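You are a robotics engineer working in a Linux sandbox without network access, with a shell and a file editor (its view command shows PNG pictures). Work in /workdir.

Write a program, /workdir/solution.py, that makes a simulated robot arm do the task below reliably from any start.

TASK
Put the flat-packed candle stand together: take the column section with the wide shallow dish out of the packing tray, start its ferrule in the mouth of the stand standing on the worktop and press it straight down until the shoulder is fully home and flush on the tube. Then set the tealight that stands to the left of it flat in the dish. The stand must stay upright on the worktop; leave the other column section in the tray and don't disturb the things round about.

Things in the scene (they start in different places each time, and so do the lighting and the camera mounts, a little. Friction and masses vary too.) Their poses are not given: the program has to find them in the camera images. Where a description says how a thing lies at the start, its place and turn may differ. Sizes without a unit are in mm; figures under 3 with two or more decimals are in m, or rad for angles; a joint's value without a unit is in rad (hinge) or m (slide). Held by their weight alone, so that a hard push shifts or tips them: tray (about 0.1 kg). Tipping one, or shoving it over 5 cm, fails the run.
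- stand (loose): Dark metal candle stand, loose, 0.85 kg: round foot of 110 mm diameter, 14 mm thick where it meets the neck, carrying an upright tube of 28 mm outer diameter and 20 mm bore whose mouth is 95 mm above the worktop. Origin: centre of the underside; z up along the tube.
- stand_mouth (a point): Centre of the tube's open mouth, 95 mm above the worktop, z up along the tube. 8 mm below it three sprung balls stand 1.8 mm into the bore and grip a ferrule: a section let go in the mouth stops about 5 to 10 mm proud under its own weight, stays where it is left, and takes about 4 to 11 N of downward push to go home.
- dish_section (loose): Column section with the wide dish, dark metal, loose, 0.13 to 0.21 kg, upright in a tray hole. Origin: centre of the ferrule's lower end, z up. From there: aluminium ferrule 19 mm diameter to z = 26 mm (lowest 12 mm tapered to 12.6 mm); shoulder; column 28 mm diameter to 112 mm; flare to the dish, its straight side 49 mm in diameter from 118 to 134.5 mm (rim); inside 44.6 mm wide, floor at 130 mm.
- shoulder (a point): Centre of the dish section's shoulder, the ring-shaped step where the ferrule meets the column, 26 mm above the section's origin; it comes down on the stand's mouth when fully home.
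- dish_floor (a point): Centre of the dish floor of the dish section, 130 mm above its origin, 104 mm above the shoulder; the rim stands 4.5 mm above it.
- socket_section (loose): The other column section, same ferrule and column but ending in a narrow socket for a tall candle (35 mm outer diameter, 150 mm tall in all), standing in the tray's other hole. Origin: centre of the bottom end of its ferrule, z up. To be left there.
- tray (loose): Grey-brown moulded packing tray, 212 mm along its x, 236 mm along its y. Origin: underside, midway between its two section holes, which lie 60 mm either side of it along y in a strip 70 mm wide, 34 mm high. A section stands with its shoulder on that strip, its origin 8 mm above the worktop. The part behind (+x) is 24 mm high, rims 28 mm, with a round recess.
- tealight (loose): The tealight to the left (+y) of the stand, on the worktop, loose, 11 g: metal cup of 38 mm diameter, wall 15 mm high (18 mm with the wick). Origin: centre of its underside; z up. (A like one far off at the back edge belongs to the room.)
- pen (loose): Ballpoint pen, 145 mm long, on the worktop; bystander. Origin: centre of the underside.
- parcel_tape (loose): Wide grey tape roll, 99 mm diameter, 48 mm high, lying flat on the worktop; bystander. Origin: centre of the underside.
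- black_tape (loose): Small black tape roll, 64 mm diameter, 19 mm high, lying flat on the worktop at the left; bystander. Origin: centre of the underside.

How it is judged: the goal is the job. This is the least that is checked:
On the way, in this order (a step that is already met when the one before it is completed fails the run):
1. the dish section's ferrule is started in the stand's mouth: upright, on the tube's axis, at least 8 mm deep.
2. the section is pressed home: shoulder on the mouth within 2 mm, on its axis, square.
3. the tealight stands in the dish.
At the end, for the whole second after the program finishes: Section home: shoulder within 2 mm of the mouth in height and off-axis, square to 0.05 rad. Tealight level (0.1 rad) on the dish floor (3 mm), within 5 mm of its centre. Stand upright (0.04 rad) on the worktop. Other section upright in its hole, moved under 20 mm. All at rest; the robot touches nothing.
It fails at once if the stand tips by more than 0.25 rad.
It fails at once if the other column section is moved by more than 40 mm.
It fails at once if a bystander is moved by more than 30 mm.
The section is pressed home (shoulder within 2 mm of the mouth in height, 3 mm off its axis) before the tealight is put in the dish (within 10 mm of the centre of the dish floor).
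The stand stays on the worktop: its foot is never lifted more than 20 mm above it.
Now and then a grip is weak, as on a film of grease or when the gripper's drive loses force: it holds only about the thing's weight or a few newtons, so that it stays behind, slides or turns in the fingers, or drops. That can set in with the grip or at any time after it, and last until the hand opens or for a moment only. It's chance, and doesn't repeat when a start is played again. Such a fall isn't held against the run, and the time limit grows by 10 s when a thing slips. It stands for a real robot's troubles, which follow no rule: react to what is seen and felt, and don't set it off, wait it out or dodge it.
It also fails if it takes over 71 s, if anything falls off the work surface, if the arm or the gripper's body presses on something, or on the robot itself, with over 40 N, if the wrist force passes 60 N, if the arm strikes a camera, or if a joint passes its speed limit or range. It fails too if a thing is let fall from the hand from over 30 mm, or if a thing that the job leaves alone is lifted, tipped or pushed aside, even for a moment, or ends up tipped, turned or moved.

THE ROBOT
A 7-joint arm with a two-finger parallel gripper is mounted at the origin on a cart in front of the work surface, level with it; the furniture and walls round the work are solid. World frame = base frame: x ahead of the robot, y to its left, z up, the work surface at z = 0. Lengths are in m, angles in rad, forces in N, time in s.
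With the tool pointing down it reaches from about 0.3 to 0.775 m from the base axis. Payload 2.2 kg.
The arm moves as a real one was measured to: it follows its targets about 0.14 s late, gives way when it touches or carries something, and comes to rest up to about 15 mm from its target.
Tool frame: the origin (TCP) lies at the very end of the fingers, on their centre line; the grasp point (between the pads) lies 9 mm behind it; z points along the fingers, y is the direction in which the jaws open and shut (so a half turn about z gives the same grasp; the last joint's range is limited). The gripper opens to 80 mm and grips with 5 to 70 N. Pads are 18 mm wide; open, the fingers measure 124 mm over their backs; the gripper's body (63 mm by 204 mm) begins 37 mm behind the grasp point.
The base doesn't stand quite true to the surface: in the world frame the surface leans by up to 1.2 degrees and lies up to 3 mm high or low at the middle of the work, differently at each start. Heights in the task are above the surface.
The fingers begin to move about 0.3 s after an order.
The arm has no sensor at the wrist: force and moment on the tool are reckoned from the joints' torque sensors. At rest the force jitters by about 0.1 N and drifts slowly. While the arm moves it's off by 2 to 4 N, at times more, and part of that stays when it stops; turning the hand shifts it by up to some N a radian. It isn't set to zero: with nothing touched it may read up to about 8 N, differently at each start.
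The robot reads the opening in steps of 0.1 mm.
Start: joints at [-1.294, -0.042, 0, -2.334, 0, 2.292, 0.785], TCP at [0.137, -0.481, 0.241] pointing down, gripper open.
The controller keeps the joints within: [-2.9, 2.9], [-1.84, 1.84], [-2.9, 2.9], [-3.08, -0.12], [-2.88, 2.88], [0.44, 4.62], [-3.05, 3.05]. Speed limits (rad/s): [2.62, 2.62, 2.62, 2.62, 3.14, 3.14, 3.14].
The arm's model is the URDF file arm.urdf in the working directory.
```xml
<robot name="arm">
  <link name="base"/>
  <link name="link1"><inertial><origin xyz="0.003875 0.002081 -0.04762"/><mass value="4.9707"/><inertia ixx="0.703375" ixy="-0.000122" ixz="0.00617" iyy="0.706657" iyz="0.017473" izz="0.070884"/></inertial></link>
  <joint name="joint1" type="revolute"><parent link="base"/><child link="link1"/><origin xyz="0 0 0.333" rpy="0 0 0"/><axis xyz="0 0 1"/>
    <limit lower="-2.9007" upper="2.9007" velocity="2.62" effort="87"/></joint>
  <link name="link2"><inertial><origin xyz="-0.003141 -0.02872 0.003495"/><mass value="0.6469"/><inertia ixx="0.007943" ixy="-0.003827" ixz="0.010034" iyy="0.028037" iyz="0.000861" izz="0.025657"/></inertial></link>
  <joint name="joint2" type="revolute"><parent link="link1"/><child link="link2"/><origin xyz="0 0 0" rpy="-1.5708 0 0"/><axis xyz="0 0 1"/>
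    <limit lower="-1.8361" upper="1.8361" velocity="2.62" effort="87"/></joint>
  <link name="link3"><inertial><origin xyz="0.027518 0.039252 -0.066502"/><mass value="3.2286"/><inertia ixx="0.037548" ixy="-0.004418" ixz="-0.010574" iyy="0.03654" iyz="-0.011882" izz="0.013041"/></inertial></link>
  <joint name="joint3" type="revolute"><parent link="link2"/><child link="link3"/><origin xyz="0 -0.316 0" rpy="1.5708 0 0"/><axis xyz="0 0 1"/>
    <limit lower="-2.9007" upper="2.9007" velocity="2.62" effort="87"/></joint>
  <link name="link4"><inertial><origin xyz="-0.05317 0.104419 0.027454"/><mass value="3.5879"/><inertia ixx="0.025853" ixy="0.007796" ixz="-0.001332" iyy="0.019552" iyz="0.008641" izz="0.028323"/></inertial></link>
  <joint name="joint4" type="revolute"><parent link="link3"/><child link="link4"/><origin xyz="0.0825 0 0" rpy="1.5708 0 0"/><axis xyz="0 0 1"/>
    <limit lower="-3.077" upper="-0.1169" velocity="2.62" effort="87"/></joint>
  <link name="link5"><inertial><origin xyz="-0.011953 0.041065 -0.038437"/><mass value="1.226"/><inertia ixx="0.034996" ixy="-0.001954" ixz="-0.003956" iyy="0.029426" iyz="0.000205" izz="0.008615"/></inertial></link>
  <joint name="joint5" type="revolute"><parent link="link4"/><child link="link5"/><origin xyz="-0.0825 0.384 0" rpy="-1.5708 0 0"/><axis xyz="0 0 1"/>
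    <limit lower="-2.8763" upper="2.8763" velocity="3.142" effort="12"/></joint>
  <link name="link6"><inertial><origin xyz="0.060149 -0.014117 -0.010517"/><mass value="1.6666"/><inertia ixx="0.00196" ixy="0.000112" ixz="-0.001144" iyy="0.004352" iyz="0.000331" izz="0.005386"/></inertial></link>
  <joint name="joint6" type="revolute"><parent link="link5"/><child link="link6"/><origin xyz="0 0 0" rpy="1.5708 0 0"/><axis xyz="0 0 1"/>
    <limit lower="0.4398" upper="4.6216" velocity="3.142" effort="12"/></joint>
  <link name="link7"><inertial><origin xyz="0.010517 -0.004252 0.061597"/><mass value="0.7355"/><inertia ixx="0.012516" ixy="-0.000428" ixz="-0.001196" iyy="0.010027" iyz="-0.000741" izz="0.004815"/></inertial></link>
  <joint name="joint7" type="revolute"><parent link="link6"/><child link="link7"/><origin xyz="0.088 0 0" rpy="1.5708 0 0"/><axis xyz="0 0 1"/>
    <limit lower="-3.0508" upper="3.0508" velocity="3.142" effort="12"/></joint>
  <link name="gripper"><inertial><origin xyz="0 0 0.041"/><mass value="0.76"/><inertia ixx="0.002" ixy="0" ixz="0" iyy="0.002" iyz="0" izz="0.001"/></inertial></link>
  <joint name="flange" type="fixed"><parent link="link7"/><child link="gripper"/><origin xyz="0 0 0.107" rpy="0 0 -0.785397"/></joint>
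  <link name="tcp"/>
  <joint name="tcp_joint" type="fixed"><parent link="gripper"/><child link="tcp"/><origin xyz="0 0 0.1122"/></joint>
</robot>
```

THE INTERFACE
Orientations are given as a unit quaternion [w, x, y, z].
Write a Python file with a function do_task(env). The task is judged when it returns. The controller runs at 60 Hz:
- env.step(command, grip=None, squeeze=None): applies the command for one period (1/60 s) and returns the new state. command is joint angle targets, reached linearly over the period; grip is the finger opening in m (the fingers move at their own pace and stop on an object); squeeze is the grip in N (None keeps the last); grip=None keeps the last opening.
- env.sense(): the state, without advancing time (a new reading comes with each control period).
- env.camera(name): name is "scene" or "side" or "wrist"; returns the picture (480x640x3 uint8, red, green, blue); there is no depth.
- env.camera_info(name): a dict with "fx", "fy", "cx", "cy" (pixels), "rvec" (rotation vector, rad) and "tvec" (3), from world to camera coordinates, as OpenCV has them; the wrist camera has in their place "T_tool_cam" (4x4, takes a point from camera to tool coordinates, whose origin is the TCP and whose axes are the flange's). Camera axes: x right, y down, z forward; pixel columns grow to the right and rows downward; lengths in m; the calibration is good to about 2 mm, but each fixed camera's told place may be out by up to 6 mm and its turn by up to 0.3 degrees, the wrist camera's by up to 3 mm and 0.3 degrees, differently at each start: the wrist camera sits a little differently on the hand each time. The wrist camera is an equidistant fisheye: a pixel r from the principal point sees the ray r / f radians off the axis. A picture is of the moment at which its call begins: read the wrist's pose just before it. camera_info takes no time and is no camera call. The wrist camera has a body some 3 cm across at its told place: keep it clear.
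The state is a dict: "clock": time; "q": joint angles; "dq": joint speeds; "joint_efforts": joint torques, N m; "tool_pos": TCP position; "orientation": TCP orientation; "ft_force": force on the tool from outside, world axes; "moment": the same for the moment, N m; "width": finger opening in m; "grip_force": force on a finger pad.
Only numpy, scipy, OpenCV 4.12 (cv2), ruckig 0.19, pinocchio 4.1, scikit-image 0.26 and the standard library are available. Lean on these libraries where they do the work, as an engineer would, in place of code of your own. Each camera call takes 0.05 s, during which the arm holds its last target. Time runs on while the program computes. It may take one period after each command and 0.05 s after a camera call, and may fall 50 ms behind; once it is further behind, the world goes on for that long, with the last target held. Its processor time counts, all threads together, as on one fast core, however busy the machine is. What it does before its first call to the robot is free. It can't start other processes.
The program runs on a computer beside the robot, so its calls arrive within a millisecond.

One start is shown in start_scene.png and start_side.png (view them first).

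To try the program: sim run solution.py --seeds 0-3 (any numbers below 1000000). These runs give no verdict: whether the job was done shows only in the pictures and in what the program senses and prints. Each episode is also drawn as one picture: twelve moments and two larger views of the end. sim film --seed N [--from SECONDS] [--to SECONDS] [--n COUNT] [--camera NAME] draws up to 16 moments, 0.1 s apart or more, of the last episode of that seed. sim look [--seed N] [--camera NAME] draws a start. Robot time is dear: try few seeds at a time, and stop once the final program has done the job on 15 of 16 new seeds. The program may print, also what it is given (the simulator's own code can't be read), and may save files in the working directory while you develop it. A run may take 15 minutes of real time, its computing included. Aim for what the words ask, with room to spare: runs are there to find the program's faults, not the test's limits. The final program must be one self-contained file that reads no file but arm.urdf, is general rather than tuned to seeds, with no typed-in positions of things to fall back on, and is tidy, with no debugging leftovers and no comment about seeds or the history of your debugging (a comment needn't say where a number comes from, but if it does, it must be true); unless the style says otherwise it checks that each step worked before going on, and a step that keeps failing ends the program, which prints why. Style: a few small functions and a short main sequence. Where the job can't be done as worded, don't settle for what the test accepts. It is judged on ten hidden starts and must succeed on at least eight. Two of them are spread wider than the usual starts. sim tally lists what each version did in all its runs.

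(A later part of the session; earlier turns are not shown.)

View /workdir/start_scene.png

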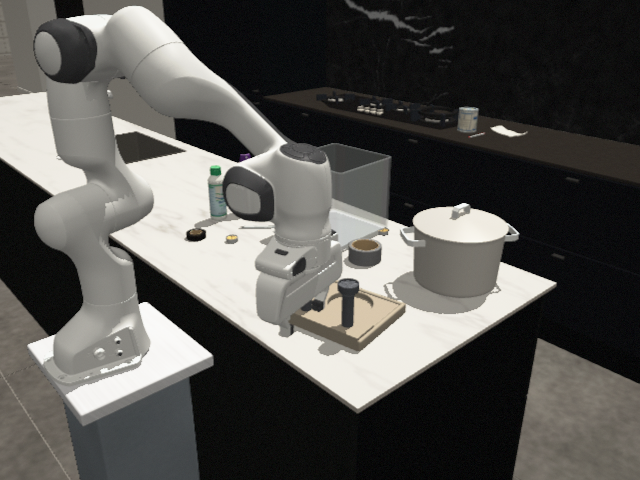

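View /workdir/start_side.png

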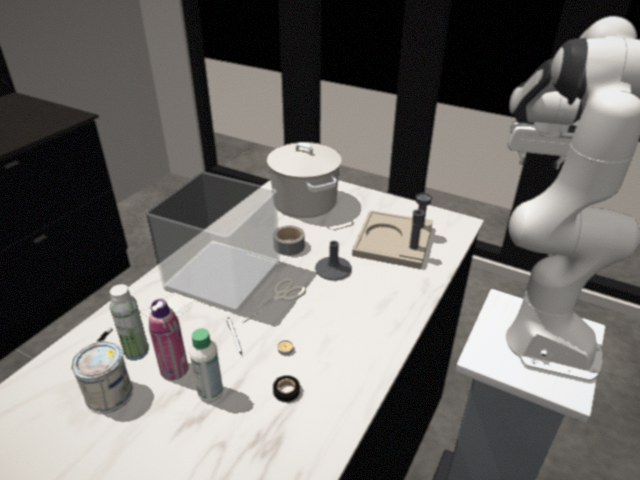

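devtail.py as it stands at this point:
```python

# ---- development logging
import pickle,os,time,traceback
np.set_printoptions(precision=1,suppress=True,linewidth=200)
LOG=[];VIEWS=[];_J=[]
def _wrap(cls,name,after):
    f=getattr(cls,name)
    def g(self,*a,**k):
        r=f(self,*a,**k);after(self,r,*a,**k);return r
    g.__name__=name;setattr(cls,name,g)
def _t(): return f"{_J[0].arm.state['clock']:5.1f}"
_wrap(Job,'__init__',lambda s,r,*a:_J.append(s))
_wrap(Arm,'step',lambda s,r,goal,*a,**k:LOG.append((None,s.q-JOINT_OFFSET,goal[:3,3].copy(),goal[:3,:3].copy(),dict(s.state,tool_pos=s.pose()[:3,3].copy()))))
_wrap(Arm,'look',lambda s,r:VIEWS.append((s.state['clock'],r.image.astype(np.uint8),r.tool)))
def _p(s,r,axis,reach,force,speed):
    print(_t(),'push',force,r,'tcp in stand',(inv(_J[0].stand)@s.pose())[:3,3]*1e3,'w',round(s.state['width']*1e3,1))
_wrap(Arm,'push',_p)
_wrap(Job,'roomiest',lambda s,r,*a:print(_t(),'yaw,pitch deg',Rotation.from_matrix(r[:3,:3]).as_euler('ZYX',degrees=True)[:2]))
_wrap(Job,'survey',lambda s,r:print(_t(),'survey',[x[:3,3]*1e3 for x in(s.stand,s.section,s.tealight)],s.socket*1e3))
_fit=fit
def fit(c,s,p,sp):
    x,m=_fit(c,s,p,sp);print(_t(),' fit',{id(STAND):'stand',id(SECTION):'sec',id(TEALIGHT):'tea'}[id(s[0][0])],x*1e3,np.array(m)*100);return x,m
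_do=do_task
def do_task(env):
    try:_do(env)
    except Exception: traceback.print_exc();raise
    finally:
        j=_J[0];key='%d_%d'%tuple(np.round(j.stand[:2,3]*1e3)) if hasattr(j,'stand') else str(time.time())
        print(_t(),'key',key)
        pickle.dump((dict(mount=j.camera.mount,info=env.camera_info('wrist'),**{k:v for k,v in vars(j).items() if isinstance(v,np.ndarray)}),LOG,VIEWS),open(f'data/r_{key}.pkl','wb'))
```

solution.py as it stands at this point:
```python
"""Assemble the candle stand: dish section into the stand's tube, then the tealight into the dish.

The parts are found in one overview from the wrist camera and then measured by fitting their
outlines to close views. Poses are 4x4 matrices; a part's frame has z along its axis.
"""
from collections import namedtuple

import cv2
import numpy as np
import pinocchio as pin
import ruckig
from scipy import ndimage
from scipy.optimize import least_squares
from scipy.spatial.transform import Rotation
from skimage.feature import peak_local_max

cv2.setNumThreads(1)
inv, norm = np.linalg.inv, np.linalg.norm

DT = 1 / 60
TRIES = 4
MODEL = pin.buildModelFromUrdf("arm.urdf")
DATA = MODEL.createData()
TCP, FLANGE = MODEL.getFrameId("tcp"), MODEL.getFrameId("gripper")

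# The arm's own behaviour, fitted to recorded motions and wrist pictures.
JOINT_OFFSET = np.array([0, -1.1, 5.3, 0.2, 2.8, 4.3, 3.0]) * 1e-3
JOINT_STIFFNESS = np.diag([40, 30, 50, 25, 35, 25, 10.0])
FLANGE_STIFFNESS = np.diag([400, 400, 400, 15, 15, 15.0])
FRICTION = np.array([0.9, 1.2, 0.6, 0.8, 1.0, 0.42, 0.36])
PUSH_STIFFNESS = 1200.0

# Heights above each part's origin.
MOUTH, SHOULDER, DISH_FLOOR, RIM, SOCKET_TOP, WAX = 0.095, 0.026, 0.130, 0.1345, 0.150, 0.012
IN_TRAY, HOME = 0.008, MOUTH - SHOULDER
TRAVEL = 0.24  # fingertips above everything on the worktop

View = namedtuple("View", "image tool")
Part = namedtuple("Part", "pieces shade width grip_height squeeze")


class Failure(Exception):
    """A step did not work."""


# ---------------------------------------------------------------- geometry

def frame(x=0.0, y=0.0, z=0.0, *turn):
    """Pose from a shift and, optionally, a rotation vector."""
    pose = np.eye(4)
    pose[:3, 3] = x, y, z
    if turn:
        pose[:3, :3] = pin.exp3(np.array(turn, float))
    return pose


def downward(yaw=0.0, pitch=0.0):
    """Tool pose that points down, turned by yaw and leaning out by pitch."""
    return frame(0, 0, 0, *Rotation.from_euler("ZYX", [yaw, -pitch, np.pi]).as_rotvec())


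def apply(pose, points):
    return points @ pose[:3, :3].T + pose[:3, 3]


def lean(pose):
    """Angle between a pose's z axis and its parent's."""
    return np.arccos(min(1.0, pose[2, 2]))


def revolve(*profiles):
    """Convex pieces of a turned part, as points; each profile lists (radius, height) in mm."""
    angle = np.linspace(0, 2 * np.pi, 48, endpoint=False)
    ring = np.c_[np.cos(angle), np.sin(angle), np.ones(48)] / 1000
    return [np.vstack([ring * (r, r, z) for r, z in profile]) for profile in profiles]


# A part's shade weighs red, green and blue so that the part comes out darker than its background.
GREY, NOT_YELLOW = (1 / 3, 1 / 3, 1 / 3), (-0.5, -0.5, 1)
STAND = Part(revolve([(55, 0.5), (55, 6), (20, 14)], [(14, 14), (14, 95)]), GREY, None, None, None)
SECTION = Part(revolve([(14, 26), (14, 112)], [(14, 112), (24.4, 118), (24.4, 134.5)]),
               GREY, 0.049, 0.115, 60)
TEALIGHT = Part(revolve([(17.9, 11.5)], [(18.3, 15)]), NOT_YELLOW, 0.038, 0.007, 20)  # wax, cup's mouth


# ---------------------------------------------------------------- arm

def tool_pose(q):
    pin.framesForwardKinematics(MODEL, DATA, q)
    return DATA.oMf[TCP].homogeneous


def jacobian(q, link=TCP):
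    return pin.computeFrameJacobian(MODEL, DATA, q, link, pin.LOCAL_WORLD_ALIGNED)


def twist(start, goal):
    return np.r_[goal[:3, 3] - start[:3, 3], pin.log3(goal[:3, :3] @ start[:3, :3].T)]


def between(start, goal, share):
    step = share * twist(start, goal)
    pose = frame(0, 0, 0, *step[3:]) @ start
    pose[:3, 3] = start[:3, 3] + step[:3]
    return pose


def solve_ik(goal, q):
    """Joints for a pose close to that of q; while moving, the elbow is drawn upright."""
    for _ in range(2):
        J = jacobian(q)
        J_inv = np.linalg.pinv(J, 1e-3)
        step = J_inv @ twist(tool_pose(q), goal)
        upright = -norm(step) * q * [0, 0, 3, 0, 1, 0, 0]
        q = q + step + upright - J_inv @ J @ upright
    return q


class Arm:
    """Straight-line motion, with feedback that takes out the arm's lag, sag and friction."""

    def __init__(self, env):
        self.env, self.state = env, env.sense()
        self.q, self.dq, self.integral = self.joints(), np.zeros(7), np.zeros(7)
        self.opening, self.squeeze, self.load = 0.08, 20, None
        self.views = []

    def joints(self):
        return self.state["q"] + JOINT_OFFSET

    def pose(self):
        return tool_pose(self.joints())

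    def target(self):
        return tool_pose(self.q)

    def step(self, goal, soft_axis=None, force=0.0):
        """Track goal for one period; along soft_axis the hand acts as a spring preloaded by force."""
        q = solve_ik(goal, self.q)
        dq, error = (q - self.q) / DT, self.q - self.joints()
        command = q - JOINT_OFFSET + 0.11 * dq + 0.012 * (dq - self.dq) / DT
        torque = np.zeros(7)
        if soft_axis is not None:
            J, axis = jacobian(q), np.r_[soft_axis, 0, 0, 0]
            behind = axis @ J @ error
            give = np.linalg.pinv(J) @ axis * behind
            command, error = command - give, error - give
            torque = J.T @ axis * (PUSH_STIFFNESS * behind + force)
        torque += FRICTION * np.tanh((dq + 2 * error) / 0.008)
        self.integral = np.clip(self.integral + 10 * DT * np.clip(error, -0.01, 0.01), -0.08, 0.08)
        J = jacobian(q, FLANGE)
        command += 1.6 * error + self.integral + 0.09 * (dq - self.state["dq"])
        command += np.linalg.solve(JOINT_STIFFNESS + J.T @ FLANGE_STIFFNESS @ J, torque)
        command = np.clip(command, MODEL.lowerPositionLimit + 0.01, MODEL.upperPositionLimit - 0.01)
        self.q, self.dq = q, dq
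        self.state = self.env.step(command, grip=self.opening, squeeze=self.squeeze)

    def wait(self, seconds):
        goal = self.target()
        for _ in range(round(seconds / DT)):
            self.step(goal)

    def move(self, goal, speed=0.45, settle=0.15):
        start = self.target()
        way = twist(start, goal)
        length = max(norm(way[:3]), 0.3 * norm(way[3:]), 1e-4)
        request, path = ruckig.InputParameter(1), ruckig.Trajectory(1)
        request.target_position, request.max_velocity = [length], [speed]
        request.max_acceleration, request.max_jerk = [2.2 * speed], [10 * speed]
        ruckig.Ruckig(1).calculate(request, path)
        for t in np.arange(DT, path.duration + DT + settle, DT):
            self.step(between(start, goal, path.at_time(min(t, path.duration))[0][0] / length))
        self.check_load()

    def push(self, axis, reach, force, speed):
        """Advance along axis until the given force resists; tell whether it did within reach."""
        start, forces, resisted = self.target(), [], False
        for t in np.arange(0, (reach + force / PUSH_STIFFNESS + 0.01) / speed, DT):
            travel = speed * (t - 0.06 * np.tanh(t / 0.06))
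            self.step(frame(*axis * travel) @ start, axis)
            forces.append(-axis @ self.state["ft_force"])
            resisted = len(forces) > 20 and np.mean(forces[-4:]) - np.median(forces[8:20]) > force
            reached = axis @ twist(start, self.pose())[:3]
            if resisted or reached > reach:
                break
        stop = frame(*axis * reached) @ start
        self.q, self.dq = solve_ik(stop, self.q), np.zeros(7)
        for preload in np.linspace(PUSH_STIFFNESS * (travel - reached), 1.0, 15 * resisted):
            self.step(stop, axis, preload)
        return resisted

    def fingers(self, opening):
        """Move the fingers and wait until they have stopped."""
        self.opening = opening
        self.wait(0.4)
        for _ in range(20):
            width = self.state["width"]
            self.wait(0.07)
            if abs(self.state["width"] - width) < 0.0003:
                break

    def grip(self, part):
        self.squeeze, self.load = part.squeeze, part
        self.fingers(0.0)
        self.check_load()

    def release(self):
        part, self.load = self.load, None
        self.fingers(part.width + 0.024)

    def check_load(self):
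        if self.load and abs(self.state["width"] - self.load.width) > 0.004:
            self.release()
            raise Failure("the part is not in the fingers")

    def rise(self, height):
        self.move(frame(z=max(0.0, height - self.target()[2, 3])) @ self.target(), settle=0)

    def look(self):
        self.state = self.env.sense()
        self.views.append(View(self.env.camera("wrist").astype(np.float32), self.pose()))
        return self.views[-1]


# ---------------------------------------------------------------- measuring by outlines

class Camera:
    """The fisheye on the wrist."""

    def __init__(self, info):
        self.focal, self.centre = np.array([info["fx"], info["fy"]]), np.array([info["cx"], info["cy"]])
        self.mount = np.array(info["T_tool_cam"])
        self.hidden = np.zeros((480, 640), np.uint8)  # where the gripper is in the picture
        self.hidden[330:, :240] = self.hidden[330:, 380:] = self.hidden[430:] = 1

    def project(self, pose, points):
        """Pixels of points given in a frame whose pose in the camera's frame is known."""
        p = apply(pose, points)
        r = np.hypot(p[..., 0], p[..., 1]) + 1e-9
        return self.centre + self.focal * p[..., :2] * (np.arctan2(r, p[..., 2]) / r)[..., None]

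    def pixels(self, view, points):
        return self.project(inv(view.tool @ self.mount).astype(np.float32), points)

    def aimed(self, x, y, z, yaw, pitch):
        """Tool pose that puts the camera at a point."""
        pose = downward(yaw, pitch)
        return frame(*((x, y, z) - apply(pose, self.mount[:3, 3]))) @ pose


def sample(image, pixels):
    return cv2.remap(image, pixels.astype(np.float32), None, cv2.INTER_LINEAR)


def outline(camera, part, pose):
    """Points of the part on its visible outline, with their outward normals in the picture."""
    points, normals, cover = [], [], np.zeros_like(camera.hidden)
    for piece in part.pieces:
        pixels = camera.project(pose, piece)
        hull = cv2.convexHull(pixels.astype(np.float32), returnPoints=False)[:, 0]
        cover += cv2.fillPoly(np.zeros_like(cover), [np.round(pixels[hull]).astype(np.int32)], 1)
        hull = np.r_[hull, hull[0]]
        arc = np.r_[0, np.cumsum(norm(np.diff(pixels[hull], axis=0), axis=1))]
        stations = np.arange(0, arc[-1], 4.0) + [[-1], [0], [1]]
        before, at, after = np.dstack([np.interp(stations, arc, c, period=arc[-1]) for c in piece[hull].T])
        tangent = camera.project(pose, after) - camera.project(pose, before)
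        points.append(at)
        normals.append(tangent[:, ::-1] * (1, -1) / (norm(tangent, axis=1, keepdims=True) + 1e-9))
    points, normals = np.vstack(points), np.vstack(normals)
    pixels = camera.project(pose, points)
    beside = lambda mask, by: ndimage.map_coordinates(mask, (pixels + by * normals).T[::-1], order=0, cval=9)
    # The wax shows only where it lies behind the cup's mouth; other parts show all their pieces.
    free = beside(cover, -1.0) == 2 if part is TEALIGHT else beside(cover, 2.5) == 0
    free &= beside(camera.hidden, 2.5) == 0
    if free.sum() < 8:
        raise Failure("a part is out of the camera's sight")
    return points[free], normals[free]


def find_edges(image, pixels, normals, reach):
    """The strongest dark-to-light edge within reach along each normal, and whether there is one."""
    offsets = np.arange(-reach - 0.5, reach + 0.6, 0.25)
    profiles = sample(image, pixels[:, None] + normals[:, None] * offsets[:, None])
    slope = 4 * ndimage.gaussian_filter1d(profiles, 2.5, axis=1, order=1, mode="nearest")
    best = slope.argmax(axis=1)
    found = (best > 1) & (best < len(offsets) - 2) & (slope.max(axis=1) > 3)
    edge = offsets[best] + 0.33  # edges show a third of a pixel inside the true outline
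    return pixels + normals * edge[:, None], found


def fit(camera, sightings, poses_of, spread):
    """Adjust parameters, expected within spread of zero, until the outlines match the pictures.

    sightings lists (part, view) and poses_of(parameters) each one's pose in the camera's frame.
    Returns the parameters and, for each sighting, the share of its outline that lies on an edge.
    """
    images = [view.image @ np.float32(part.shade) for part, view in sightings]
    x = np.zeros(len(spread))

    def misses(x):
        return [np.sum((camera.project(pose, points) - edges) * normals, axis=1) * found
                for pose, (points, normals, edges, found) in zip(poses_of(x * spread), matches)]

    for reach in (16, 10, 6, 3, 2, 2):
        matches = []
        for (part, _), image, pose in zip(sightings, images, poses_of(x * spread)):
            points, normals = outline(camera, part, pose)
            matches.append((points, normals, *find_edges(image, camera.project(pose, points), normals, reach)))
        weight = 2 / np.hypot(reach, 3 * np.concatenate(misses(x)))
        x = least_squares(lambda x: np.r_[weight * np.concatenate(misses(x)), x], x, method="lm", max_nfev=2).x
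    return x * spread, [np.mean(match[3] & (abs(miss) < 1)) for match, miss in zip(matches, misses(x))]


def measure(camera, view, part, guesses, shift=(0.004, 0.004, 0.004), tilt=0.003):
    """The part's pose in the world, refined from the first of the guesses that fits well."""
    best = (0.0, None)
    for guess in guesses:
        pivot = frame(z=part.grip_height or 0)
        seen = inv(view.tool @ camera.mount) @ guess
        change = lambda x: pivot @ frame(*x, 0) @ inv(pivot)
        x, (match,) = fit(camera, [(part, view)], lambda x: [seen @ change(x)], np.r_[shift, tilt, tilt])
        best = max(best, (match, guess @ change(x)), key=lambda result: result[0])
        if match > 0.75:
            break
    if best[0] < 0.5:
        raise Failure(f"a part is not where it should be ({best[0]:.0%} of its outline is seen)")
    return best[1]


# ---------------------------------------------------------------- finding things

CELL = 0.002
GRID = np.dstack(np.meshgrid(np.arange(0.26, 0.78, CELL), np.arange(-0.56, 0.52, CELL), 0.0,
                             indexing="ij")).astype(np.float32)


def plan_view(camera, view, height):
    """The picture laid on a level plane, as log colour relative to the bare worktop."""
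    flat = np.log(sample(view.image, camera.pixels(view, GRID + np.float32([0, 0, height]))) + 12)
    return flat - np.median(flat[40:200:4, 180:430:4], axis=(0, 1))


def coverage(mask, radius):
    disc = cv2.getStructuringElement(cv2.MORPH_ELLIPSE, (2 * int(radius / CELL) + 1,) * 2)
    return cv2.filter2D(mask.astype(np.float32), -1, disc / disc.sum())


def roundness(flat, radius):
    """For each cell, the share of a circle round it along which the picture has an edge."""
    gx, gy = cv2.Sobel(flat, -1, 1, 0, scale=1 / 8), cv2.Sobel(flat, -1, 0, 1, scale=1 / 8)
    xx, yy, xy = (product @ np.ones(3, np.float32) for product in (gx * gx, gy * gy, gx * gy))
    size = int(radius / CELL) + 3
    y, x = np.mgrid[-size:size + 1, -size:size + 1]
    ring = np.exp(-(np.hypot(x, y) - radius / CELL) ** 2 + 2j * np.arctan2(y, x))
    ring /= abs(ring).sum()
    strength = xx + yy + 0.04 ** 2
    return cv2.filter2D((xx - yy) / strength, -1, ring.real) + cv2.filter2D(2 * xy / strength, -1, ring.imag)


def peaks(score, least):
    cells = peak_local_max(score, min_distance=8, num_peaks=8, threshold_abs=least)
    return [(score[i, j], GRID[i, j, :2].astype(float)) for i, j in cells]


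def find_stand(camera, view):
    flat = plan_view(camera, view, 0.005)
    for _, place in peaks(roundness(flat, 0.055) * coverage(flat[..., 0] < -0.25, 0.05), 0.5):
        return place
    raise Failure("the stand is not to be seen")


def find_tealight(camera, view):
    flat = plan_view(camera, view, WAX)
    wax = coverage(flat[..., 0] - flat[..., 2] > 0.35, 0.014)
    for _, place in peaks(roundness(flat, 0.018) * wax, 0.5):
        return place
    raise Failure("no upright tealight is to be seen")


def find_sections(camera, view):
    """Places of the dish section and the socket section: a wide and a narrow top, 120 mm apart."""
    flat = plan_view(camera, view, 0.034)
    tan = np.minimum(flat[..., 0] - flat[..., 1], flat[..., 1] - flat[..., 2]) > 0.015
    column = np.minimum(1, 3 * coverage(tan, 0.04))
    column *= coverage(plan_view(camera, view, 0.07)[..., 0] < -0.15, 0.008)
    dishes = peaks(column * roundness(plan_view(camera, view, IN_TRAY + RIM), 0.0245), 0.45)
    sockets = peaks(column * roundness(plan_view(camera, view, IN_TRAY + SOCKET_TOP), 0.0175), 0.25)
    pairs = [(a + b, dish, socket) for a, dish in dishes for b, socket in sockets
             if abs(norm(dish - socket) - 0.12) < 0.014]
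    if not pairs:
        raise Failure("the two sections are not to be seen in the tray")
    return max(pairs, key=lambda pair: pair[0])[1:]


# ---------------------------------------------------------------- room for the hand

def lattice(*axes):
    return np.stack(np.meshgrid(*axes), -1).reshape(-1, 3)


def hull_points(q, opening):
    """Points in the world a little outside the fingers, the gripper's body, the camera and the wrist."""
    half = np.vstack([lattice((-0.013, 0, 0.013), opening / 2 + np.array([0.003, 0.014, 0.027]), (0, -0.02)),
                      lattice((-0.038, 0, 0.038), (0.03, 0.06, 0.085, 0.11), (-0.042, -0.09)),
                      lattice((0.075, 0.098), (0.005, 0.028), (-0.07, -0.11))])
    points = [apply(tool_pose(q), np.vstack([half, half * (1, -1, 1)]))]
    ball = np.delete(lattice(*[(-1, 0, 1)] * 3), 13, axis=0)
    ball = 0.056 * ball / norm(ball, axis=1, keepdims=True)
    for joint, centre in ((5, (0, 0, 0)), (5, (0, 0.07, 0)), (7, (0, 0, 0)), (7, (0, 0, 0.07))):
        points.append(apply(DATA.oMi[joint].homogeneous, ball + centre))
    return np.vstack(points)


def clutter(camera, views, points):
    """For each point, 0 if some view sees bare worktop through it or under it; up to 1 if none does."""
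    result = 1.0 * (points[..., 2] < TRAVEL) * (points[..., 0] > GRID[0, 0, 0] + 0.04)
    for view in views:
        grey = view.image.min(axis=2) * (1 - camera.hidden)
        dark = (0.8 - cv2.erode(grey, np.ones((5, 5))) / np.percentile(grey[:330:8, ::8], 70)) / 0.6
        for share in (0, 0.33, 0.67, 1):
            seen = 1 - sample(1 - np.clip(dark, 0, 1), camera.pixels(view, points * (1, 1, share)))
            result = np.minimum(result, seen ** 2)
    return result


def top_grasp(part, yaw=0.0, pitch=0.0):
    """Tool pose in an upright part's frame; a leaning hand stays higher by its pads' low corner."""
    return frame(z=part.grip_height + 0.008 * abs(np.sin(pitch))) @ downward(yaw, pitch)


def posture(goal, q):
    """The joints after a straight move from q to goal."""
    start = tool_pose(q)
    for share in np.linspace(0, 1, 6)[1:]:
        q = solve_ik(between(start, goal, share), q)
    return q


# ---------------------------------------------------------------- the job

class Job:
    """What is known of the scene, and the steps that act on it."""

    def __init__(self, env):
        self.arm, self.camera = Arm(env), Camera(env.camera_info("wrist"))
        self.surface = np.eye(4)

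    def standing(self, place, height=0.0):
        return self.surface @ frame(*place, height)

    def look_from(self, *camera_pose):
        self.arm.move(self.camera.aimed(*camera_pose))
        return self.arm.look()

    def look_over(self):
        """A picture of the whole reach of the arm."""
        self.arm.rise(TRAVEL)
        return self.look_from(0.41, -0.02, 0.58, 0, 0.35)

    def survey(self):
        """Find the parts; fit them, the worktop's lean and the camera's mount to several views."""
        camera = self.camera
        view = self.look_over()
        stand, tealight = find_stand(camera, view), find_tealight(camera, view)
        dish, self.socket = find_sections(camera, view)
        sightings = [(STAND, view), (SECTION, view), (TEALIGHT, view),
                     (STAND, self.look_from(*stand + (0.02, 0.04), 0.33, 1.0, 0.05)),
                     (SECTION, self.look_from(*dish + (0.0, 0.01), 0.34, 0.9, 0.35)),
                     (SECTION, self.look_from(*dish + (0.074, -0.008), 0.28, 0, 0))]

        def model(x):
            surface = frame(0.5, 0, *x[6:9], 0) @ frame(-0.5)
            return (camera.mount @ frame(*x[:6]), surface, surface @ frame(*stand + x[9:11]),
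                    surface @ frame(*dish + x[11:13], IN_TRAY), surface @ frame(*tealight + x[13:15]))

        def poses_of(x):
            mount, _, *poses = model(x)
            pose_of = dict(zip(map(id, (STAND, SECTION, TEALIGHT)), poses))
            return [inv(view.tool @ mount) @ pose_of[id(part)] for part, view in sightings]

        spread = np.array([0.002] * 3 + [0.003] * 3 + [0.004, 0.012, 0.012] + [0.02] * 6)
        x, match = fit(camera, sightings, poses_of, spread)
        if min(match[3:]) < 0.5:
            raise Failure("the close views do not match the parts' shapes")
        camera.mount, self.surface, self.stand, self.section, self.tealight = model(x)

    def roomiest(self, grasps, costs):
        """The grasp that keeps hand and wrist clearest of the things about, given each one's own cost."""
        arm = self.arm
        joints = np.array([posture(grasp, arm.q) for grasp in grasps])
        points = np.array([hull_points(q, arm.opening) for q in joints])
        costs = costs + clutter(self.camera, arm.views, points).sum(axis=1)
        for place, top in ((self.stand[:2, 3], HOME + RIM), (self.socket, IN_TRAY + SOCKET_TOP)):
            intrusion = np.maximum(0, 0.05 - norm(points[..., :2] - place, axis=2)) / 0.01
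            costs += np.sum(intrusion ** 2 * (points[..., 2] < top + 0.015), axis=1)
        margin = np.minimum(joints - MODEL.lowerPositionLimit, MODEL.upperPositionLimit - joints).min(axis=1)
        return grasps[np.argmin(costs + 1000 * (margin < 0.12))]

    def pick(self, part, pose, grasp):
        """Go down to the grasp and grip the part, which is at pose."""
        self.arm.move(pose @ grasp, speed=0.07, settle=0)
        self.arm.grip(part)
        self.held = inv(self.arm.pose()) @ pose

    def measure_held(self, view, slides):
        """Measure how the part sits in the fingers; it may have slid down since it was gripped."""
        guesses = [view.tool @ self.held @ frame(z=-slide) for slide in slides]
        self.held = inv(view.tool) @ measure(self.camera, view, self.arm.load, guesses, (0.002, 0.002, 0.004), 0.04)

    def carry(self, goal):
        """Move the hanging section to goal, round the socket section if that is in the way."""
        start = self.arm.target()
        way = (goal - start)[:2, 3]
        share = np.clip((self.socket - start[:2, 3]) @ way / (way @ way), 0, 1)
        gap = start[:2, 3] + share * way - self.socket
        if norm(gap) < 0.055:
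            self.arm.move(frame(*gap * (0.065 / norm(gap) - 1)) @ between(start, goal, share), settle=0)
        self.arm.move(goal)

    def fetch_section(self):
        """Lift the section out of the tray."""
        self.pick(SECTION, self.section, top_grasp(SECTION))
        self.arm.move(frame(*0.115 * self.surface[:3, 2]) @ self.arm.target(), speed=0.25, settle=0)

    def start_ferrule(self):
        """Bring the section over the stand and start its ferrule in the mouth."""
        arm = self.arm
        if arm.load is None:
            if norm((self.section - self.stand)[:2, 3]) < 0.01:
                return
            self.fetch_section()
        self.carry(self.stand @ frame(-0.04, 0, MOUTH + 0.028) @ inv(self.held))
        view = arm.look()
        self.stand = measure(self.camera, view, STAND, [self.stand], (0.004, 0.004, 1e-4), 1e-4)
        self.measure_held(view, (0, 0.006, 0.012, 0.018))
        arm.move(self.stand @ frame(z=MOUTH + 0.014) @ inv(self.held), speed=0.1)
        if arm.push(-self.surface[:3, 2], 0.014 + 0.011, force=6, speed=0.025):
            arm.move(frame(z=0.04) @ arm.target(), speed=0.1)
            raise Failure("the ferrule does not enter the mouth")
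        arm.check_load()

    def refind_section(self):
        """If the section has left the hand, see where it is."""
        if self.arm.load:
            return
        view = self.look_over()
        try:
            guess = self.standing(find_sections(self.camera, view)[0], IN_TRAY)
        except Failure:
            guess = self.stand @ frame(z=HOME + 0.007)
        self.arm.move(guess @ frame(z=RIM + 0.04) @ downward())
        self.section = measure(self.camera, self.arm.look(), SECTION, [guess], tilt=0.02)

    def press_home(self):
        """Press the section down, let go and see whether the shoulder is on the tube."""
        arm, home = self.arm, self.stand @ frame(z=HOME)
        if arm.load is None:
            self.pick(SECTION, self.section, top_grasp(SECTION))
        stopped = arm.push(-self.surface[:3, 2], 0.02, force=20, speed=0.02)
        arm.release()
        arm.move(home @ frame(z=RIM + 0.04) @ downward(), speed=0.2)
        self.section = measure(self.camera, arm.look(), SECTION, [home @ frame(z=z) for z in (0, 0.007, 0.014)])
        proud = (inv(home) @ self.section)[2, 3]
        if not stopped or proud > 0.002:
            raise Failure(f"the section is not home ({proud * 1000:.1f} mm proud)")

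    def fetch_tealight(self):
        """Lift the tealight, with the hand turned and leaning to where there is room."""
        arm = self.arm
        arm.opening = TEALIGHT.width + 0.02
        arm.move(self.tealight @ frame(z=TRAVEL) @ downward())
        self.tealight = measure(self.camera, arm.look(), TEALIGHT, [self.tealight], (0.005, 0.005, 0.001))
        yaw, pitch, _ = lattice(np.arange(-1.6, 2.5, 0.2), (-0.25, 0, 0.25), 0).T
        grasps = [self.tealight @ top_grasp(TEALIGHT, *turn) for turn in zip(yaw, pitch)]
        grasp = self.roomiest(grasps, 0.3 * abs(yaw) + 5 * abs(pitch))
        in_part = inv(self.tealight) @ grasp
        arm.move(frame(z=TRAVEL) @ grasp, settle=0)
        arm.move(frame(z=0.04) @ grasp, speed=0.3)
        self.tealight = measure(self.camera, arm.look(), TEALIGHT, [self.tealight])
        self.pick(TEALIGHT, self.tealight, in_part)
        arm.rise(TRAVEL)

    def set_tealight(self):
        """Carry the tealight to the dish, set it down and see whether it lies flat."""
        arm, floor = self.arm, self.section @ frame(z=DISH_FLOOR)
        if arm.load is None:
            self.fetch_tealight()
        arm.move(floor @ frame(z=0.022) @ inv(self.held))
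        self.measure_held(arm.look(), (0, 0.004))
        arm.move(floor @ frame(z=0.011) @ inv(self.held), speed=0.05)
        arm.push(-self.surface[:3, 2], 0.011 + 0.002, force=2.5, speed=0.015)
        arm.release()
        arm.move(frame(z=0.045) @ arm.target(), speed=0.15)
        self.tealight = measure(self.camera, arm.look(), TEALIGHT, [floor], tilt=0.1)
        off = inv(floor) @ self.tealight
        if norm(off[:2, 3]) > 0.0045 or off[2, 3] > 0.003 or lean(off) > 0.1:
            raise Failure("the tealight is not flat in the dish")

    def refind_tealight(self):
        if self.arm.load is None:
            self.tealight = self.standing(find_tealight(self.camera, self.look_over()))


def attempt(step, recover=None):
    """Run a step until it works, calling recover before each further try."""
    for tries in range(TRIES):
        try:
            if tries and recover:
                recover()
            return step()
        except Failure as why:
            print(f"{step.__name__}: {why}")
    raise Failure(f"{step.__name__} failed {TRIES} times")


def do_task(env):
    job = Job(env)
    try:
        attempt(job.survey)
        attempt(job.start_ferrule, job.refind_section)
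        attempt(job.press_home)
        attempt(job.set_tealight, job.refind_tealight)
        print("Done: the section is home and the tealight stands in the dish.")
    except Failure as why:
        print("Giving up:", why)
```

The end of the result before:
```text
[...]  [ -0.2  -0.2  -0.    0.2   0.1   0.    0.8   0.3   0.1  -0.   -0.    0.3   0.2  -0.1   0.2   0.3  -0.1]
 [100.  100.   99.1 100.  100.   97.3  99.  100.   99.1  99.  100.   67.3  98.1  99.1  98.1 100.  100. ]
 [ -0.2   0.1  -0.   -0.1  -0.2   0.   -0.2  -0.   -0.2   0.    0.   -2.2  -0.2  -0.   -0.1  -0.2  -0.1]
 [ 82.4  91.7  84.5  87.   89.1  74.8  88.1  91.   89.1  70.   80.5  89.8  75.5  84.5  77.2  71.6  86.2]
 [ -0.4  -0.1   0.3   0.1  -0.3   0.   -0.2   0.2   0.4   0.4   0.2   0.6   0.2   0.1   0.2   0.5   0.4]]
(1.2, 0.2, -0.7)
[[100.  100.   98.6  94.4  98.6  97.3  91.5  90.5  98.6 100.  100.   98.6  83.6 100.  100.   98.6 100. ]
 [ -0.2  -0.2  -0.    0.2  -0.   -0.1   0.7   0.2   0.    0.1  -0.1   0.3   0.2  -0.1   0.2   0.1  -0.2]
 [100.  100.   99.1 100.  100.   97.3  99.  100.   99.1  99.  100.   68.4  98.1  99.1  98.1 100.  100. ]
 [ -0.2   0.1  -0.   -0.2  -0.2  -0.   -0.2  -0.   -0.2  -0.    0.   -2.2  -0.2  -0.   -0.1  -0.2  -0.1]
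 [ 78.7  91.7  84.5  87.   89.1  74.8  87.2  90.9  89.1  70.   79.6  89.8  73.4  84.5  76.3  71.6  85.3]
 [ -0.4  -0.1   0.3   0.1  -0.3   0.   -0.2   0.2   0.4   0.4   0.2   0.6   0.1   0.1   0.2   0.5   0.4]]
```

```bash
cd /workdir; python3 - <<'E'
s=open('solution.py').read()
def rep(a,b):
    global s
    assert s.count(a)==1,a
    s=s.replace(a,b)
def between(a,b,new):
    global s
    i=s.index(a);j=s.index(b,i);s=s[:i]+new+s[j:]
rep("from collections import namedtuple\n","from collections import namedtuple\nfrom contextlib import suppress\nfrom itertools import product\n")
rep("(product @ np.ones(3, np.float32) for product in","(term @ np.ones(3, np.float32) for term in")
between("GREY, NOT_YELLOW","\n\n# -----",'''BLUE_GREY, YELLOW = (1, 0.2, -0.4), (-0.5, -0.5, 1)
STAND = Part(revolve([(55, 0.5), (55, 6), (20, 14)], [(14, 14), (14, 95)]), BLUE_GREY, 0.028, 0, 0)
SECTION = Part(revolve([(14, 26), (14, 112)], [(14, 112), (24.4, 118), (24.4, 134.5)]),
               BLUE_GREY, 0.049, 0.115, 60)
TEALIGHT = Part(revolve([(17.9, 11.5)], [(18.3, 15)]), YELLOW, 0.038, 0.007, 20)  # wax, cup's mouth
''')
between("    def grip(self","    def rise",'''    def grip(self, part):
        self.squeeze, self.load = part.squeeze, part
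        self.fingers(0.0)
        if abs(self.state["width"] - part.width) > 0.005:
            self.release()
            raise Failure("the fingers did not close on the part")

    def release(self):
        part, self.load = self.load, None
        self.fingers(part.width + 0.024)

    def check_load(self):
        """If the fingers have shut on nothing, get them clear and report the loss."""
        if self.load and self.state["width"] < self.load.width - 0.006:
            self.fingers(0.0)
            if self.state["width"] < 0.008:
                self.load = None
                self.rise(TRAVEL)
                self.opening = 0.08
                raise Failure("the part slipped out of the fingers")

''')
rep('''            if resisted or reached > reach:''','''            if resisted or reached > reach or self.state["width"] < 0.02:''')
rep('''            self.step(stop, axis, preload)
''','''            self.step(stop, axis, preload)
        self.check_load()
''')
rep("def fit(camera, sightings, poses_of, spread):","def fit(camera, sightings, poses_of, spread, reaches=WIDE):")
rep("for reach in (16, 10, 6, 3, 2, 2):","for reach in reaches:")
rep("class Camera:",'''NARROW, WIDE = (4, 3, 2, 2), (16, 10, 6, 3, 2, 2)  # pixels searched for an edge, round by round


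class Camera:''')
between("def measure(","    if best[0]",'''def measure(camera, view, part, guesses, shift=(0.004, 0.004, 0.004), tilt=0.003):
    """The part's pose in the world, refined from the guess that fits best."""
    def change(x):
        return frame(z=part.grip_height) @ frame(*x, 0) @ frame(z=-part.grip_height)

    best = (0.0, None)
    for reaches, guess in product((NARROW, WIDE), guesses):
        seen = inv(view.tool @ camera.mount) @ guess
        x, (match,) = fit(camera, [(part, view)], lambda x: [seen @ change(x)], np.r_[shift, tilt, tilt], reaches)
        best = max(best, (match, guess @ change(x)), key=lambda result: result[0])
        if match > 0.85:
            break
''')
rep("if min(match[3:]) < 0.5:","if min(match[3], max(match[4:])) < 0.6:")
rep('''# ---------------------------------------------------------------- room for''','''def find_fallen(camera, before, view):
    """Poses in which the dish section may lie, from what has turned dark since an earlier picture."""
    then, now = (plan_view(camera, v, 0.025)[..., 0] for v in (before, view))
    new = ndimage.binary_opening((now < -0.6) & (now < then - 0.35), np.ones((7, 7)))
    labels, count = ndimage.label(new)
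    if not count:
        raise Failure("the dish section is not to be seen")
    cells = GRID[labels == 1 + np.argmax(np.bincount(labels.flat)[1:])][:, :2]
    dx, dy = np.linalg.eigh(np.cov(cells.T))[1][:, -1]
    lying = frame(0, 0, 0, 0, np.pi / 2 - 0.11, 0) @ frame(z=-0.085)  # on its shoulder and its dish
    return [frame(*cells.mean(axis=0), height, 0, 0, np.arctan2(dy, dx) + flip) @ lying
            for height in (0.021, 0.047) for flip in (0, np.pi)]


# ---------------------------------------------------------------- room for''')
between("        for place, top in","    def pick",'''        margin = np.minimum(joints - MODEL.lowerPositionLimit, MODEL.upperPositionLimit - joints)
        ruled_out = (margin.min(axis=1) < 0.12) | (apply(inv(self.surface), points)[..., 2].min(axis=1) < 0)
        for place, radius, top in ((self.stand[:2, 3], 0.025, self.stand_top),
                                   (self.socket, 0.018, IN_TRAY + SOCKET_TOP)):
            gap = np.maximum(norm(points[..., :2] - place, axis=2) - radius, points[..., 2] - top)
            costs += np.sum(np.maximum(0, 2.5 - gap / 0.01) ** 2, axis=1)
            ruled_out |= gap.min(axis=1) < 0
        if ruled_out.all():
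            raise Failure("there is no room for the hand")
        return np.argmin(np.where(ruled_out, np.inf, costs))

''')
rep('"""The grasp that keeps hand and wrist clearest of the things about, given each one\'s own cost."""','"""Which tool pose keeps hand and wrist clearest of the things about, given each one\'s own cost."""')
rep("        self.surface = np.eye(4)\n","        self.stand_top = MOUTH\n")
between("    def pick(","    def measure_held",'''    def pick(self, part, pose, grasp):
        """Go to the grasp, given in the frame of the part at pose, and grip it."""
        self.arm.move(pose @ grasp, speed=0.07, settle=0)
        self.arm.grip(part)
        self.held = inv(self.arm.pose()) @ pose

''')
between("    def fetch_section","    def fetch_tealight",'''    def fetch_section(self):
        """Lift the section out of the tray."""
        self.pick(SECTION, self.section, top_grasp(SECTION))
        self.arm.move(frame(*0.118 * self.surface[:3, 2]) @ self.arm.target(), speed=0.25, settle=0)

    def fetch_fallen_section(self):
        """Grip the lying section by its dish with a leaning hand, lift it and turn it upright."""
        arm, axis = self.arm, self.section[:3, 2]
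        level = np.arctan2(self.section[2, 1], self.section[2, 0])  # the turn that levels the jaws
        pose = self.section @ frame(0, 0, 0, 0, 0, level)
        slant, flip, _ = lattice((0.6, 0.8, 1.0), (0, np.pi), 0).T
        grasps = [frame(0, 0, 0.126, 0, a, 0) @ downward(b) @ frame(z=0.009) for a, b in zip(slant, flip)]
        grasp = grasps[self.roomiest([pose @ grasp for grasp in grasps], 3 * slant)]
        arm.move(frame(z=TRAVEL) @ pose @ grasp, speed=0.3, settle=0)
        arm.move(frame(z=0.04) @ pose @ grasp, speed=0.25)
        if arm.push(-self.surface[:3, 2], 0.038, force=6, speed=0.035):
            raise Failure("something is in the fingers' way")
        self.pick(SECTION, pose, grasp)
        arm.rise(0.3)
        self.measure_held(arm.look(), [0])
        turns = [frame(0, 0, 0, 0, 0, yaw) @ inv(self.held) for yaw in np.arange(0, 2 * np.pi, 0.4)]
        swings = np.array([norm(twist(arm.target(), turn)[3:]) for turn in turns])
        self.held = inv(turns[self.roomiest([self.stand @ frame(z=HOME) @ turn for turn in turns], swings)])
        arm.move(self.stand @ frame(z=0.18) @ inv(self.held), speed=0.25, settle=0)

    def start_ferrule(self):
        """Bring the section over the stand and start its ferrule in the mouth."""
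        arm, above = self.arm, self.stand @ frame(z=MOUTH + 0.028)
        if arm.load is None:
            if lean(self.section) > 0.8:
                self.fetch_fallen_section()
            elif norm((self.section - self.stand)[:2, 3]) > 0.02:
                self.fetch_section()
            else:
                return
        self.carry(above @ frame(-0.04) @ inv(self.held))
        view = arm.look()
        with suppress(Failure):  # a leaning hand sees little; the earlier measurements then stand
            self.measure_held(view, (0, 0.005, 0.01, 0.015))
            self.stand = measure(self.camera, view, STAND, [self.stand], (0.004, 0.004, 1e-4), 1e-4)
        arm.move(self.stand @ frame(z=MOUTH + 0.025) @ inv(self.held), speed=0.12)
        if arm.push(-self.surface[:3, 2], 0.025 + 0.011, force=6, speed=0.03):
            arm.move(frame(z=0.04) @ arm.target(), speed=0.1)
            raise Failure("the ferrule does not enter the mouth")

    def locate_section(self, guesses):
        """Measure the upright section from above."""
        self.arm.move(frame(z=RIM + 0.04) @ guesses[0] @ downward(), speed=0.25)
        self.section = measure(self.camera, self.arm.look(), SECTION, guesses)

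    def refind_section(self):
        """If the section has left the hand, find it in the tray, in the stand or lying."""
        if self.arm.load:
            return
        camera, view = self.camera, self.look_over()
        in_stand = [self.stand @ frame(z=HOME + proud) for proud in (0.007, 0)]
        with suppress(Failure):
            place = find_sections(camera, view)[0]
            return self.locate_section([self.standing(place, IN_TRAY)])
        with suppress(Failure):
            measure(camera, view, SECTION, in_stand, (0.002, 0.002, 0.002))
            return self.locate_section(in_stand)
        guesses = [self.surface @ guess for guess in find_fallen(camera, self.arm.views[0], view)]
        self.section = measure(camera, view, SECTION, guesses, (0.01, 0.01, 0.01), 0.1)
        for side in (0.06, -0.04):
            view = self.look_from(*apply(self.section, np.array([0, 0, 0.09]))[:2] + (side, 0), 0.34, 0, 0.15)
            self.section = measure(camera, view, SECTION, [self.section], (0.005, 0.005, 0.005), 0.05)

    def press_home(self):
        """Press the section down, let go and see whether the shoulder is on the tube."""
        arm, home = self.arm, self.stand @ frame(z=HOME)
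        self.stand_top = HOME + RIM
        if arm.load is None:
            self.pick(SECTION, self.section, top_grasp(SECTION))
        stopped = False
        with suppress(Failure):  # a section that leaves the fingers now stays in the tube
            stopped = arm.push(-self.surface[:3, 2], 0.02, force=20, speed=0.02)
            arm.release()
        arm.rise(home[2, 3] + RIM + 0.04)
        self.section = home
        self.locate_section([home @ frame(z=proud) for proud in (0, 0.005, 0.01)])
        proud = (inv(home) @ self.section)[2, 3]
        if not stopped or proud > 0.0015:
            raise Failure(f"the section is not pressed home ({proud * 1000:.1f} mm proud)")

''')
between("    def fetch_tealight","\n\ndef attempt",'''    def fetch_tealight(self):
        """Lift the tealight, with the hand turned and leaning to where there is room."""
        arm = self.arm
        clear = frame(z=max(TRAVEL - self.tealight[2, 3], 0.05))
        arm.opening = TEALIGHT.width + 0.02
        arm.move(clear @ self.tealight @ downward())
        self.tealight = measure(self.camera, arm.look(), TEALIGHT, [self.tealight], (0.005, 0.005, 0.005))
        yaw, pitch, _ = lattice(np.arange(-1.6, 2.5, 0.2), (-0.25, 0, 0.25), 0).T
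        grasps = [top_grasp(TEALIGHT, *turn) for turn in zip(yaw, pitch)]
        grasp = grasps[self.roomiest([self.tealight @ grasp for grasp in grasps], 0.3 * abs(yaw) + 5 * abs(pitch))]
        arm.move(clear @ self.tealight @ grasp, settle=0)
        arm.move(frame(z=0.04) @ self.tealight @ grasp, speed=0.3)
        self.tealight = measure(self.camera, arm.look(), TEALIGHT, [self.tealight])
        self.pick(TEALIGHT, self.tealight, grasp)
        arm.rise(TRAVEL)

    def tealight_is_set(self):
        off = inv(self.section @ frame(z=DISH_FLOOR)) @ self.tealight
        return norm(off[:2, 3]) < 0.0042 and abs(off[2, 3]) < 0.002 and lean(off) < 0.07

    def set_tealight(self):
        """Carry the tealight to the dish, set it down and see whether it lies flat."""
        arm, floor = self.arm, self.section @ frame(z=DISH_FLOOR)
        if self.tealight_is_set():
            return
        if arm.load is None:
            self.fetch_tealight()
        arm.move(floor @ frame(z=0.022) @ inv(self.held))
        self.measure_held(arm.look(), (0, 0.004))
        arm.move(floor @ frame(z=0.011) @ inv(self.held), speed=0.05)
        arm.push(-self.surface[:3, 2], 0.011 + 0.002, force=2.5, speed=0.015)
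        arm.release()
        arm.move(frame(z=0.045) @ arm.target(), speed=0.15)
        self.tealight = measure(self.camera, arm.look(), TEALIGHT, [floor], tilt=0.1)
        if not self.tealight_is_set():
            raise Failure("the tealight is not flat in the dish")

    def refind_tealight(self):
        """If the tealight has left the hand, find it on the worktop or else on the dish."""
        if self.arm.load:
            return
        with suppress(Failure):
            self.tealight = self.standing(find_tealight(self.camera, self.look_over()))
            return
        floor = self.section @ frame(z=DISH_FLOOR)
        self.arm.move(floor @ frame(z=0.07) @ downward())
        self.tealight = measure(self.camera, self.arm.look(), TEALIGHT, [floor], tilt=0.1)
''')
rep("        arm, axis = self.arm, self.section[:3, 2]\n","        arm = self.arm\n")
open('solution.py','w').write(s)
t=open('devtail.py').read()
t=t.replace("lambda s,r,*a:print(_t(),'yaw,pitch deg',Rotation.from_matrix(r[:3,:3]).as_euler('ZYX',degrees=True)[:2])","lambda s,r,g,c:print(_t(),'choice',r,'yaw,pitch deg',Rotation.from_matrix(g[r][:3,:3]).as_euler('ZYX',degrees=True))")
i=t.index('_fit=fit');j=t.index('_do=do_task')
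t=t[:i]+'''_fit=fit;_M=[]
def fit(c,s,*a):
    x,m=_fit(c,s,*a);_M.append((round(min(m)*100),x))
    if len(s)>1:print(_t(),' fit',x*1e3,np.array(m)*100)
    return x,m
_me=measure
def measure(c,v,p,*a,**k):
    _M.clear()
    try:return _me(c,v,p,*a,**k)
    finally:
        if _M:print(_t(),' ',{id(STAND):'stand',id(SECTION):'sec',id(TEALIGHT):'tea'}[id(p)],[m[0] for m in _M],max(_M,key=lambda m:m[0])[1]*1e3)
'''+t[j:]
open('devtail.py','w').write(t)
E
cat > droptail.py <<'E'

# ---- development: let the part go at a random moment of its carry, to exercise the recovery
WHAT,LO,HI=eval(open('drop.txt').read())
_st=Arm.step;_D=dict(t0=None,done=False)
def _step(self,*a,**k):
    if not _D['done'] and self.load is WHAT and self.state['grip_force']>5 and _D['t0'] is None:
        _D['t0']=self.state['clock']+LO+(HI-LO)*((_J[0].stand[0,3]*1e5)%1)
    if _D['t0'] and not _D['done'] and self.state['clock']>_D['t0']:
        self.opening=WHAT.width+.003
        if self.state['clock']>_D['t0']+.35:self.opening=0;_D['done']=True;print(_t(),'DROPPED at',self.pose()[:3,3]*1e3)
    return _st(self,*a,**k)
Arm.step=_step
E
echo "SECTION,0.6,2.6" > drop.txt; cat solution.py devtail.py droptail.py > drop.py; sim run drop.py --seeds 17-20
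```

```text
seed 17: ran (42.08 s, 0.6 s of it while the program computed)
  peaks (forces smoothed over 0.04 s; joint_speed as a share of its limit): {'wrist_N': 21.53, 'joint_speed': 0.66}
  printed:
      7.0  fit [-0.1  1.2  2.5  0.5 -1.7 -1.8  0.1 13.7 -5.3 -1.7  0.9 -0.7  2.6 -0.6 -4.9] [100.  100.  100.  100.   97.2  94.3]
      7.0 survey [array([550.3,  18.9,   0.7]), array([ 381.2, -185.5,    5. ]), array([409.4, 311.1,   3.9])] [ 414. -302.]
     10.8 DROPPED at [ 379.5 -188.2  238.4]
    start_ferrule: the part slipped out of the fingers
     16.6   sec [95] [-0.2 -0.3 -0.  -0.1  0.6]
     21.5   sec [95] [-0.2 -0.  -0.2 -0.2 -1.5]
     21.5   stand [100] [0. 0. 0. 0. 0.]
     24.2 push 6 False tcp in stand [  0.5  -0.1 198.9] w 47.9
     26.1 push 20 True tcp in stand [  0.5   0.1 184.3] w 47.9
     28.1   sec [88] [-0.3  0.   0.5  0.4  0.5]
     29.7   tea [97] [-0.9  0.3 -1.1  0.   0.1]
     29.7 choice 29 yaw,pitch deg [  -0.    -0.3 -179.2]
     31.7   tea [98] [-0.1  0.2  1.8  0.7 -0.8]
     36.5   tea [99] [  0.2   0.3   0.5  10.5 -13.7]
     38.8 push 2.5 True tcp in stand [ -0.   -0.2 205.7] w 36.5
     40.6   tea [96] [  0.5  -0.1   0.4  11.3 -21.2]
    Done: the section is home and the tealight stands in the dish.
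     40.6 key 550_19
seed 18: ran (53.87 s, 0.83 s of it while the program computed)
  peaks (forces smoothed over 0.04 s; joint_speed as a share of its limit): {'wrist_N': 19.97, 'joint_speed': 0.68}
  printed:
      7.0  fit [ -1.2  -2.1   1.2   0.4  -0.1  -1.3   1.1   3.5 -16.1   1.1   2.3   4.5   2.    1.6   0.1] [100.  100.  100.   99.   98.6  99.1]
      7.0 survey [array([559.1, -19.7,   2. ]), array([ 434.4, -230. ,    7.2]), array([399.6, 166.1,   0. ])] [ 452. -348.]
     12.1   sec [99] [-0.8 -0.  -1.4  1.3 -4.4]
     12.1   stand [99] [ 0. -0. -0. -0. -0.]
     12.4 DROPPED at [517.  -19.9 239.8]
    start_ferrule: the part slipped out of the fingers
     15.6   sec [4, 7, 4, 5] [-0.   1.9 -0.   0.3 -0. ]
     15.6   sec [98] [  -1.4    7.3   -0.6 -173.5   26.8]
     17.2   sec [91] [  2.1  -0.6   0.3  -3.1 -11.6]
     18.3   sec [93] [ -1.3   0.5  -0.1   2.3 -43.9]
     18.3 choice 4 yaw,pitch deg [135.7  36.8 180. ]
     24.3 push 6 False tcp in stand [-172.9   75.7   20.6] w 80.0
     26.8   sec [93] [-1.7  0.1  0.2  3.7 -8.5]
     26.8 choice 14 yaw,pitch deg [141.4 -45.8 179.3]
     30.3   sec [98] [-0.1  0.1 -0.6 -0.6 -1.3]
     30.3   stand [3, 3] [ 1.2 -1.  -0.   0.   0. ]
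     32.9 push 6 False tcp in stand [ -4.2   3.4 203.9] w 48.2
     34.9 push 20 True tcp in stand [ -3.7   3.3 189.1] w 48.2
     40.2   sec [73, 75, 18, 73, 73, 73] [-0.2 -0.2 -4.7 -0.3 -0.2]
     41.7   tea [92] [-0.3  0.4 -1.9  0.   0.1]
     41.7 choice 29 yaw,pitch deg [  -0.    -0.9 -179.8]
     43.7   tea [100] [-0.2  0.2  1.1  0.6 -1. ]
     48.3   tea [100] [  0.4   0.1   0.6   8.9 -15. ]
     50.5 push 2.5 True tcp in stand [ -0.   -0.1 205.5] w 36.8
     52.4   tea [97] [  0.5   0.1   0.4   9.1 -18.3]
    Done: the section is home and the tealight stands in the dish.
     52.4 key 559_-20
seed 19: ran (42.35 s, 0.73 s of it while the program computed)
  peaks (forces smoothed over 0.04 s; joint_speed as a share of its limit): {'wrist_N': 20.01, 'joint_speed': 0.68}
  printed:
      7.0  fit [  0.9  -0.8  -0.5  -1.9   0.5  -1.7  -0.6   9.  -10.6  -1.5  -0.7   2.5  -1.6  -0.5  -2.2] [100.   97.2 100.  100.   95.8 100. ]
      7.0 survey [array([512.5,  87.3,   0.3]), array([ 434.4, -139.7,    5.4]), array([467.5, 193.8,   0.8])] [ 490. -244.]
     10.6 DROPPED at [ 431.3 -141.2  238.1]
    start_ferrule: the part slipped out of the fingers
     16.6   sec [100] [ 0.7  0.3 -0.1 -0.3 -0.5]
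     21.5   sec [93] [-0.7 -0.1 -1.1 -0.2 -3.4]
     21.5   stand [100] [-0.2 -0.2  0.  -0.   0. ]
     24.1 push 6 False tcp in stand [  0.9   0.  199.5] w 48.1
     26.0 push 20 True tcp in stand [  0.9   0.2 184.1] w 48.1
     28.0   sec [86] [-0.2  0.1  0.5 -1.  -0.1]
     29.2   tea [92] [-0.1  0.5 -0.3 -0.   0.1]
     29.2 choice 36 yaw,pitch deg [ 80.2  -0.6 179.5]
     32.5   tea [99] [-0.2  0.2  0.7 -0.1  0.2]
     36.8   tea [100] [ 0.1 -0.2 -0.1  0.5  2.5]
     39.0 push 2.5 True tcp in stand [  0.2   0.4 206.1] w 36.7
     40.9   tea [94] [ 0.2  0.1 -0.4 -4.6  7.3]
    Done: the section is home and the tealight stands in the dish.
     40.9 key 512_87
seed 20: ran (50.49 s, 0.97 s of it while the program computed)
  peaks (forces smoothed over 0.04 s; joint_speed as a share of its limit): {'wrist_N': 21.15, 'joint_speed': 0.88}
  printed:
      7.3  fit [ -0.9   0.3   0.4   2.7   1.6   0.7   1.8 -11.5 -12.4   1.5   0.1   1.2   1.7   0.8   0.4] [ 83.9 100.   94.3  92.   93.2 100. ]
      7.3 survey [array([615.5, -31.9,   3.6]), array([ 415.1, -326.2,   12.5]), array([514.8, 154.4,   0.2])] [ 400. -206.]
     12.3 DROPPED at [574.3 -28.9 240.4]
     12.5   sec [4, 2, 2, 3, 6, 6, 6, 5] [  2.7  -0.3  -2.  -14.2 -73.8]
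    start_ferrule: the part slipped out of the fingers
     16.1   sec [15, 11, 15, 13] [ 0.3 -0.8  0.2  0.1 -0.1]
     16.1   sec [98] [ -2.9   4.9   1.8 -48.2 -42.5]
     17.7   sec [95] [ 2.2 -0.1 -1.  -3.5 44.2]
     18.8   sec [98] [ -0.5  -0.1   0.5  -0.8 -33.6]
     18.8 choice 0 yaw,pitch deg [ -4.1 -48.3 180. ]
     23.1 push 6 False tcp in stand [-182.7    9.1   22.8] w 80.0
     25.5   sec [79, 79] [-1.3  0.   0.4  0.  -2.5]
     25.5 choice 1 yaw,pitch deg [ 22.4  34.1 179. ]
     29.1   sec [79, 53, 59, 45, 78, 58, 59, 44] [ -0.7  -0.2  -0.7   4.7 -10.8]
     29.1   stand [90] [-0.3  0.2  0.  -0.   0. ]
     31.7 push 6 False tcp in stand [ -3.   -1.1 202.2] w 48.2
     33.7 push 20 True tcp in stand [ -2.6  -1.  187. ] w 48.2
     36.9   sec [89] [ 0.1 -0.   0.  -1.3 -0.2]
     38.3   tea [90] [ 0.6  0.3 -1.7  0.1  0.1]
     38.3 choice 29 yaw,pitch deg [  0.   -0.7 179.3]
     40.4   tea [96] [ 0.2  0.4  1.1 -0.9 -0.2]
     44.9   tea [98] [  0.2  -0.    0.3 -13.2  -6.5]
     47.1 push 2.5 True tcp in stand [  0.5  -0.1 205.6] w 36.6
     48.9   tea [96] [  0.   -0.4  -0.2 -22.8  -0.1]
    Done: the section is home and the tealight stands in the dish.
     48.9 key 615_-32
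seed 17 drawn, picture: /workdir/pics/film_57_17.png
seed 18 drawn, picture: /workdir/pics/film_57_18.png
seed 19 drawn, picture: /workdir/pics/film_57_19.png
seed 20 drawn, picture: /workdir/pics/film_57_20.png
4 run
```

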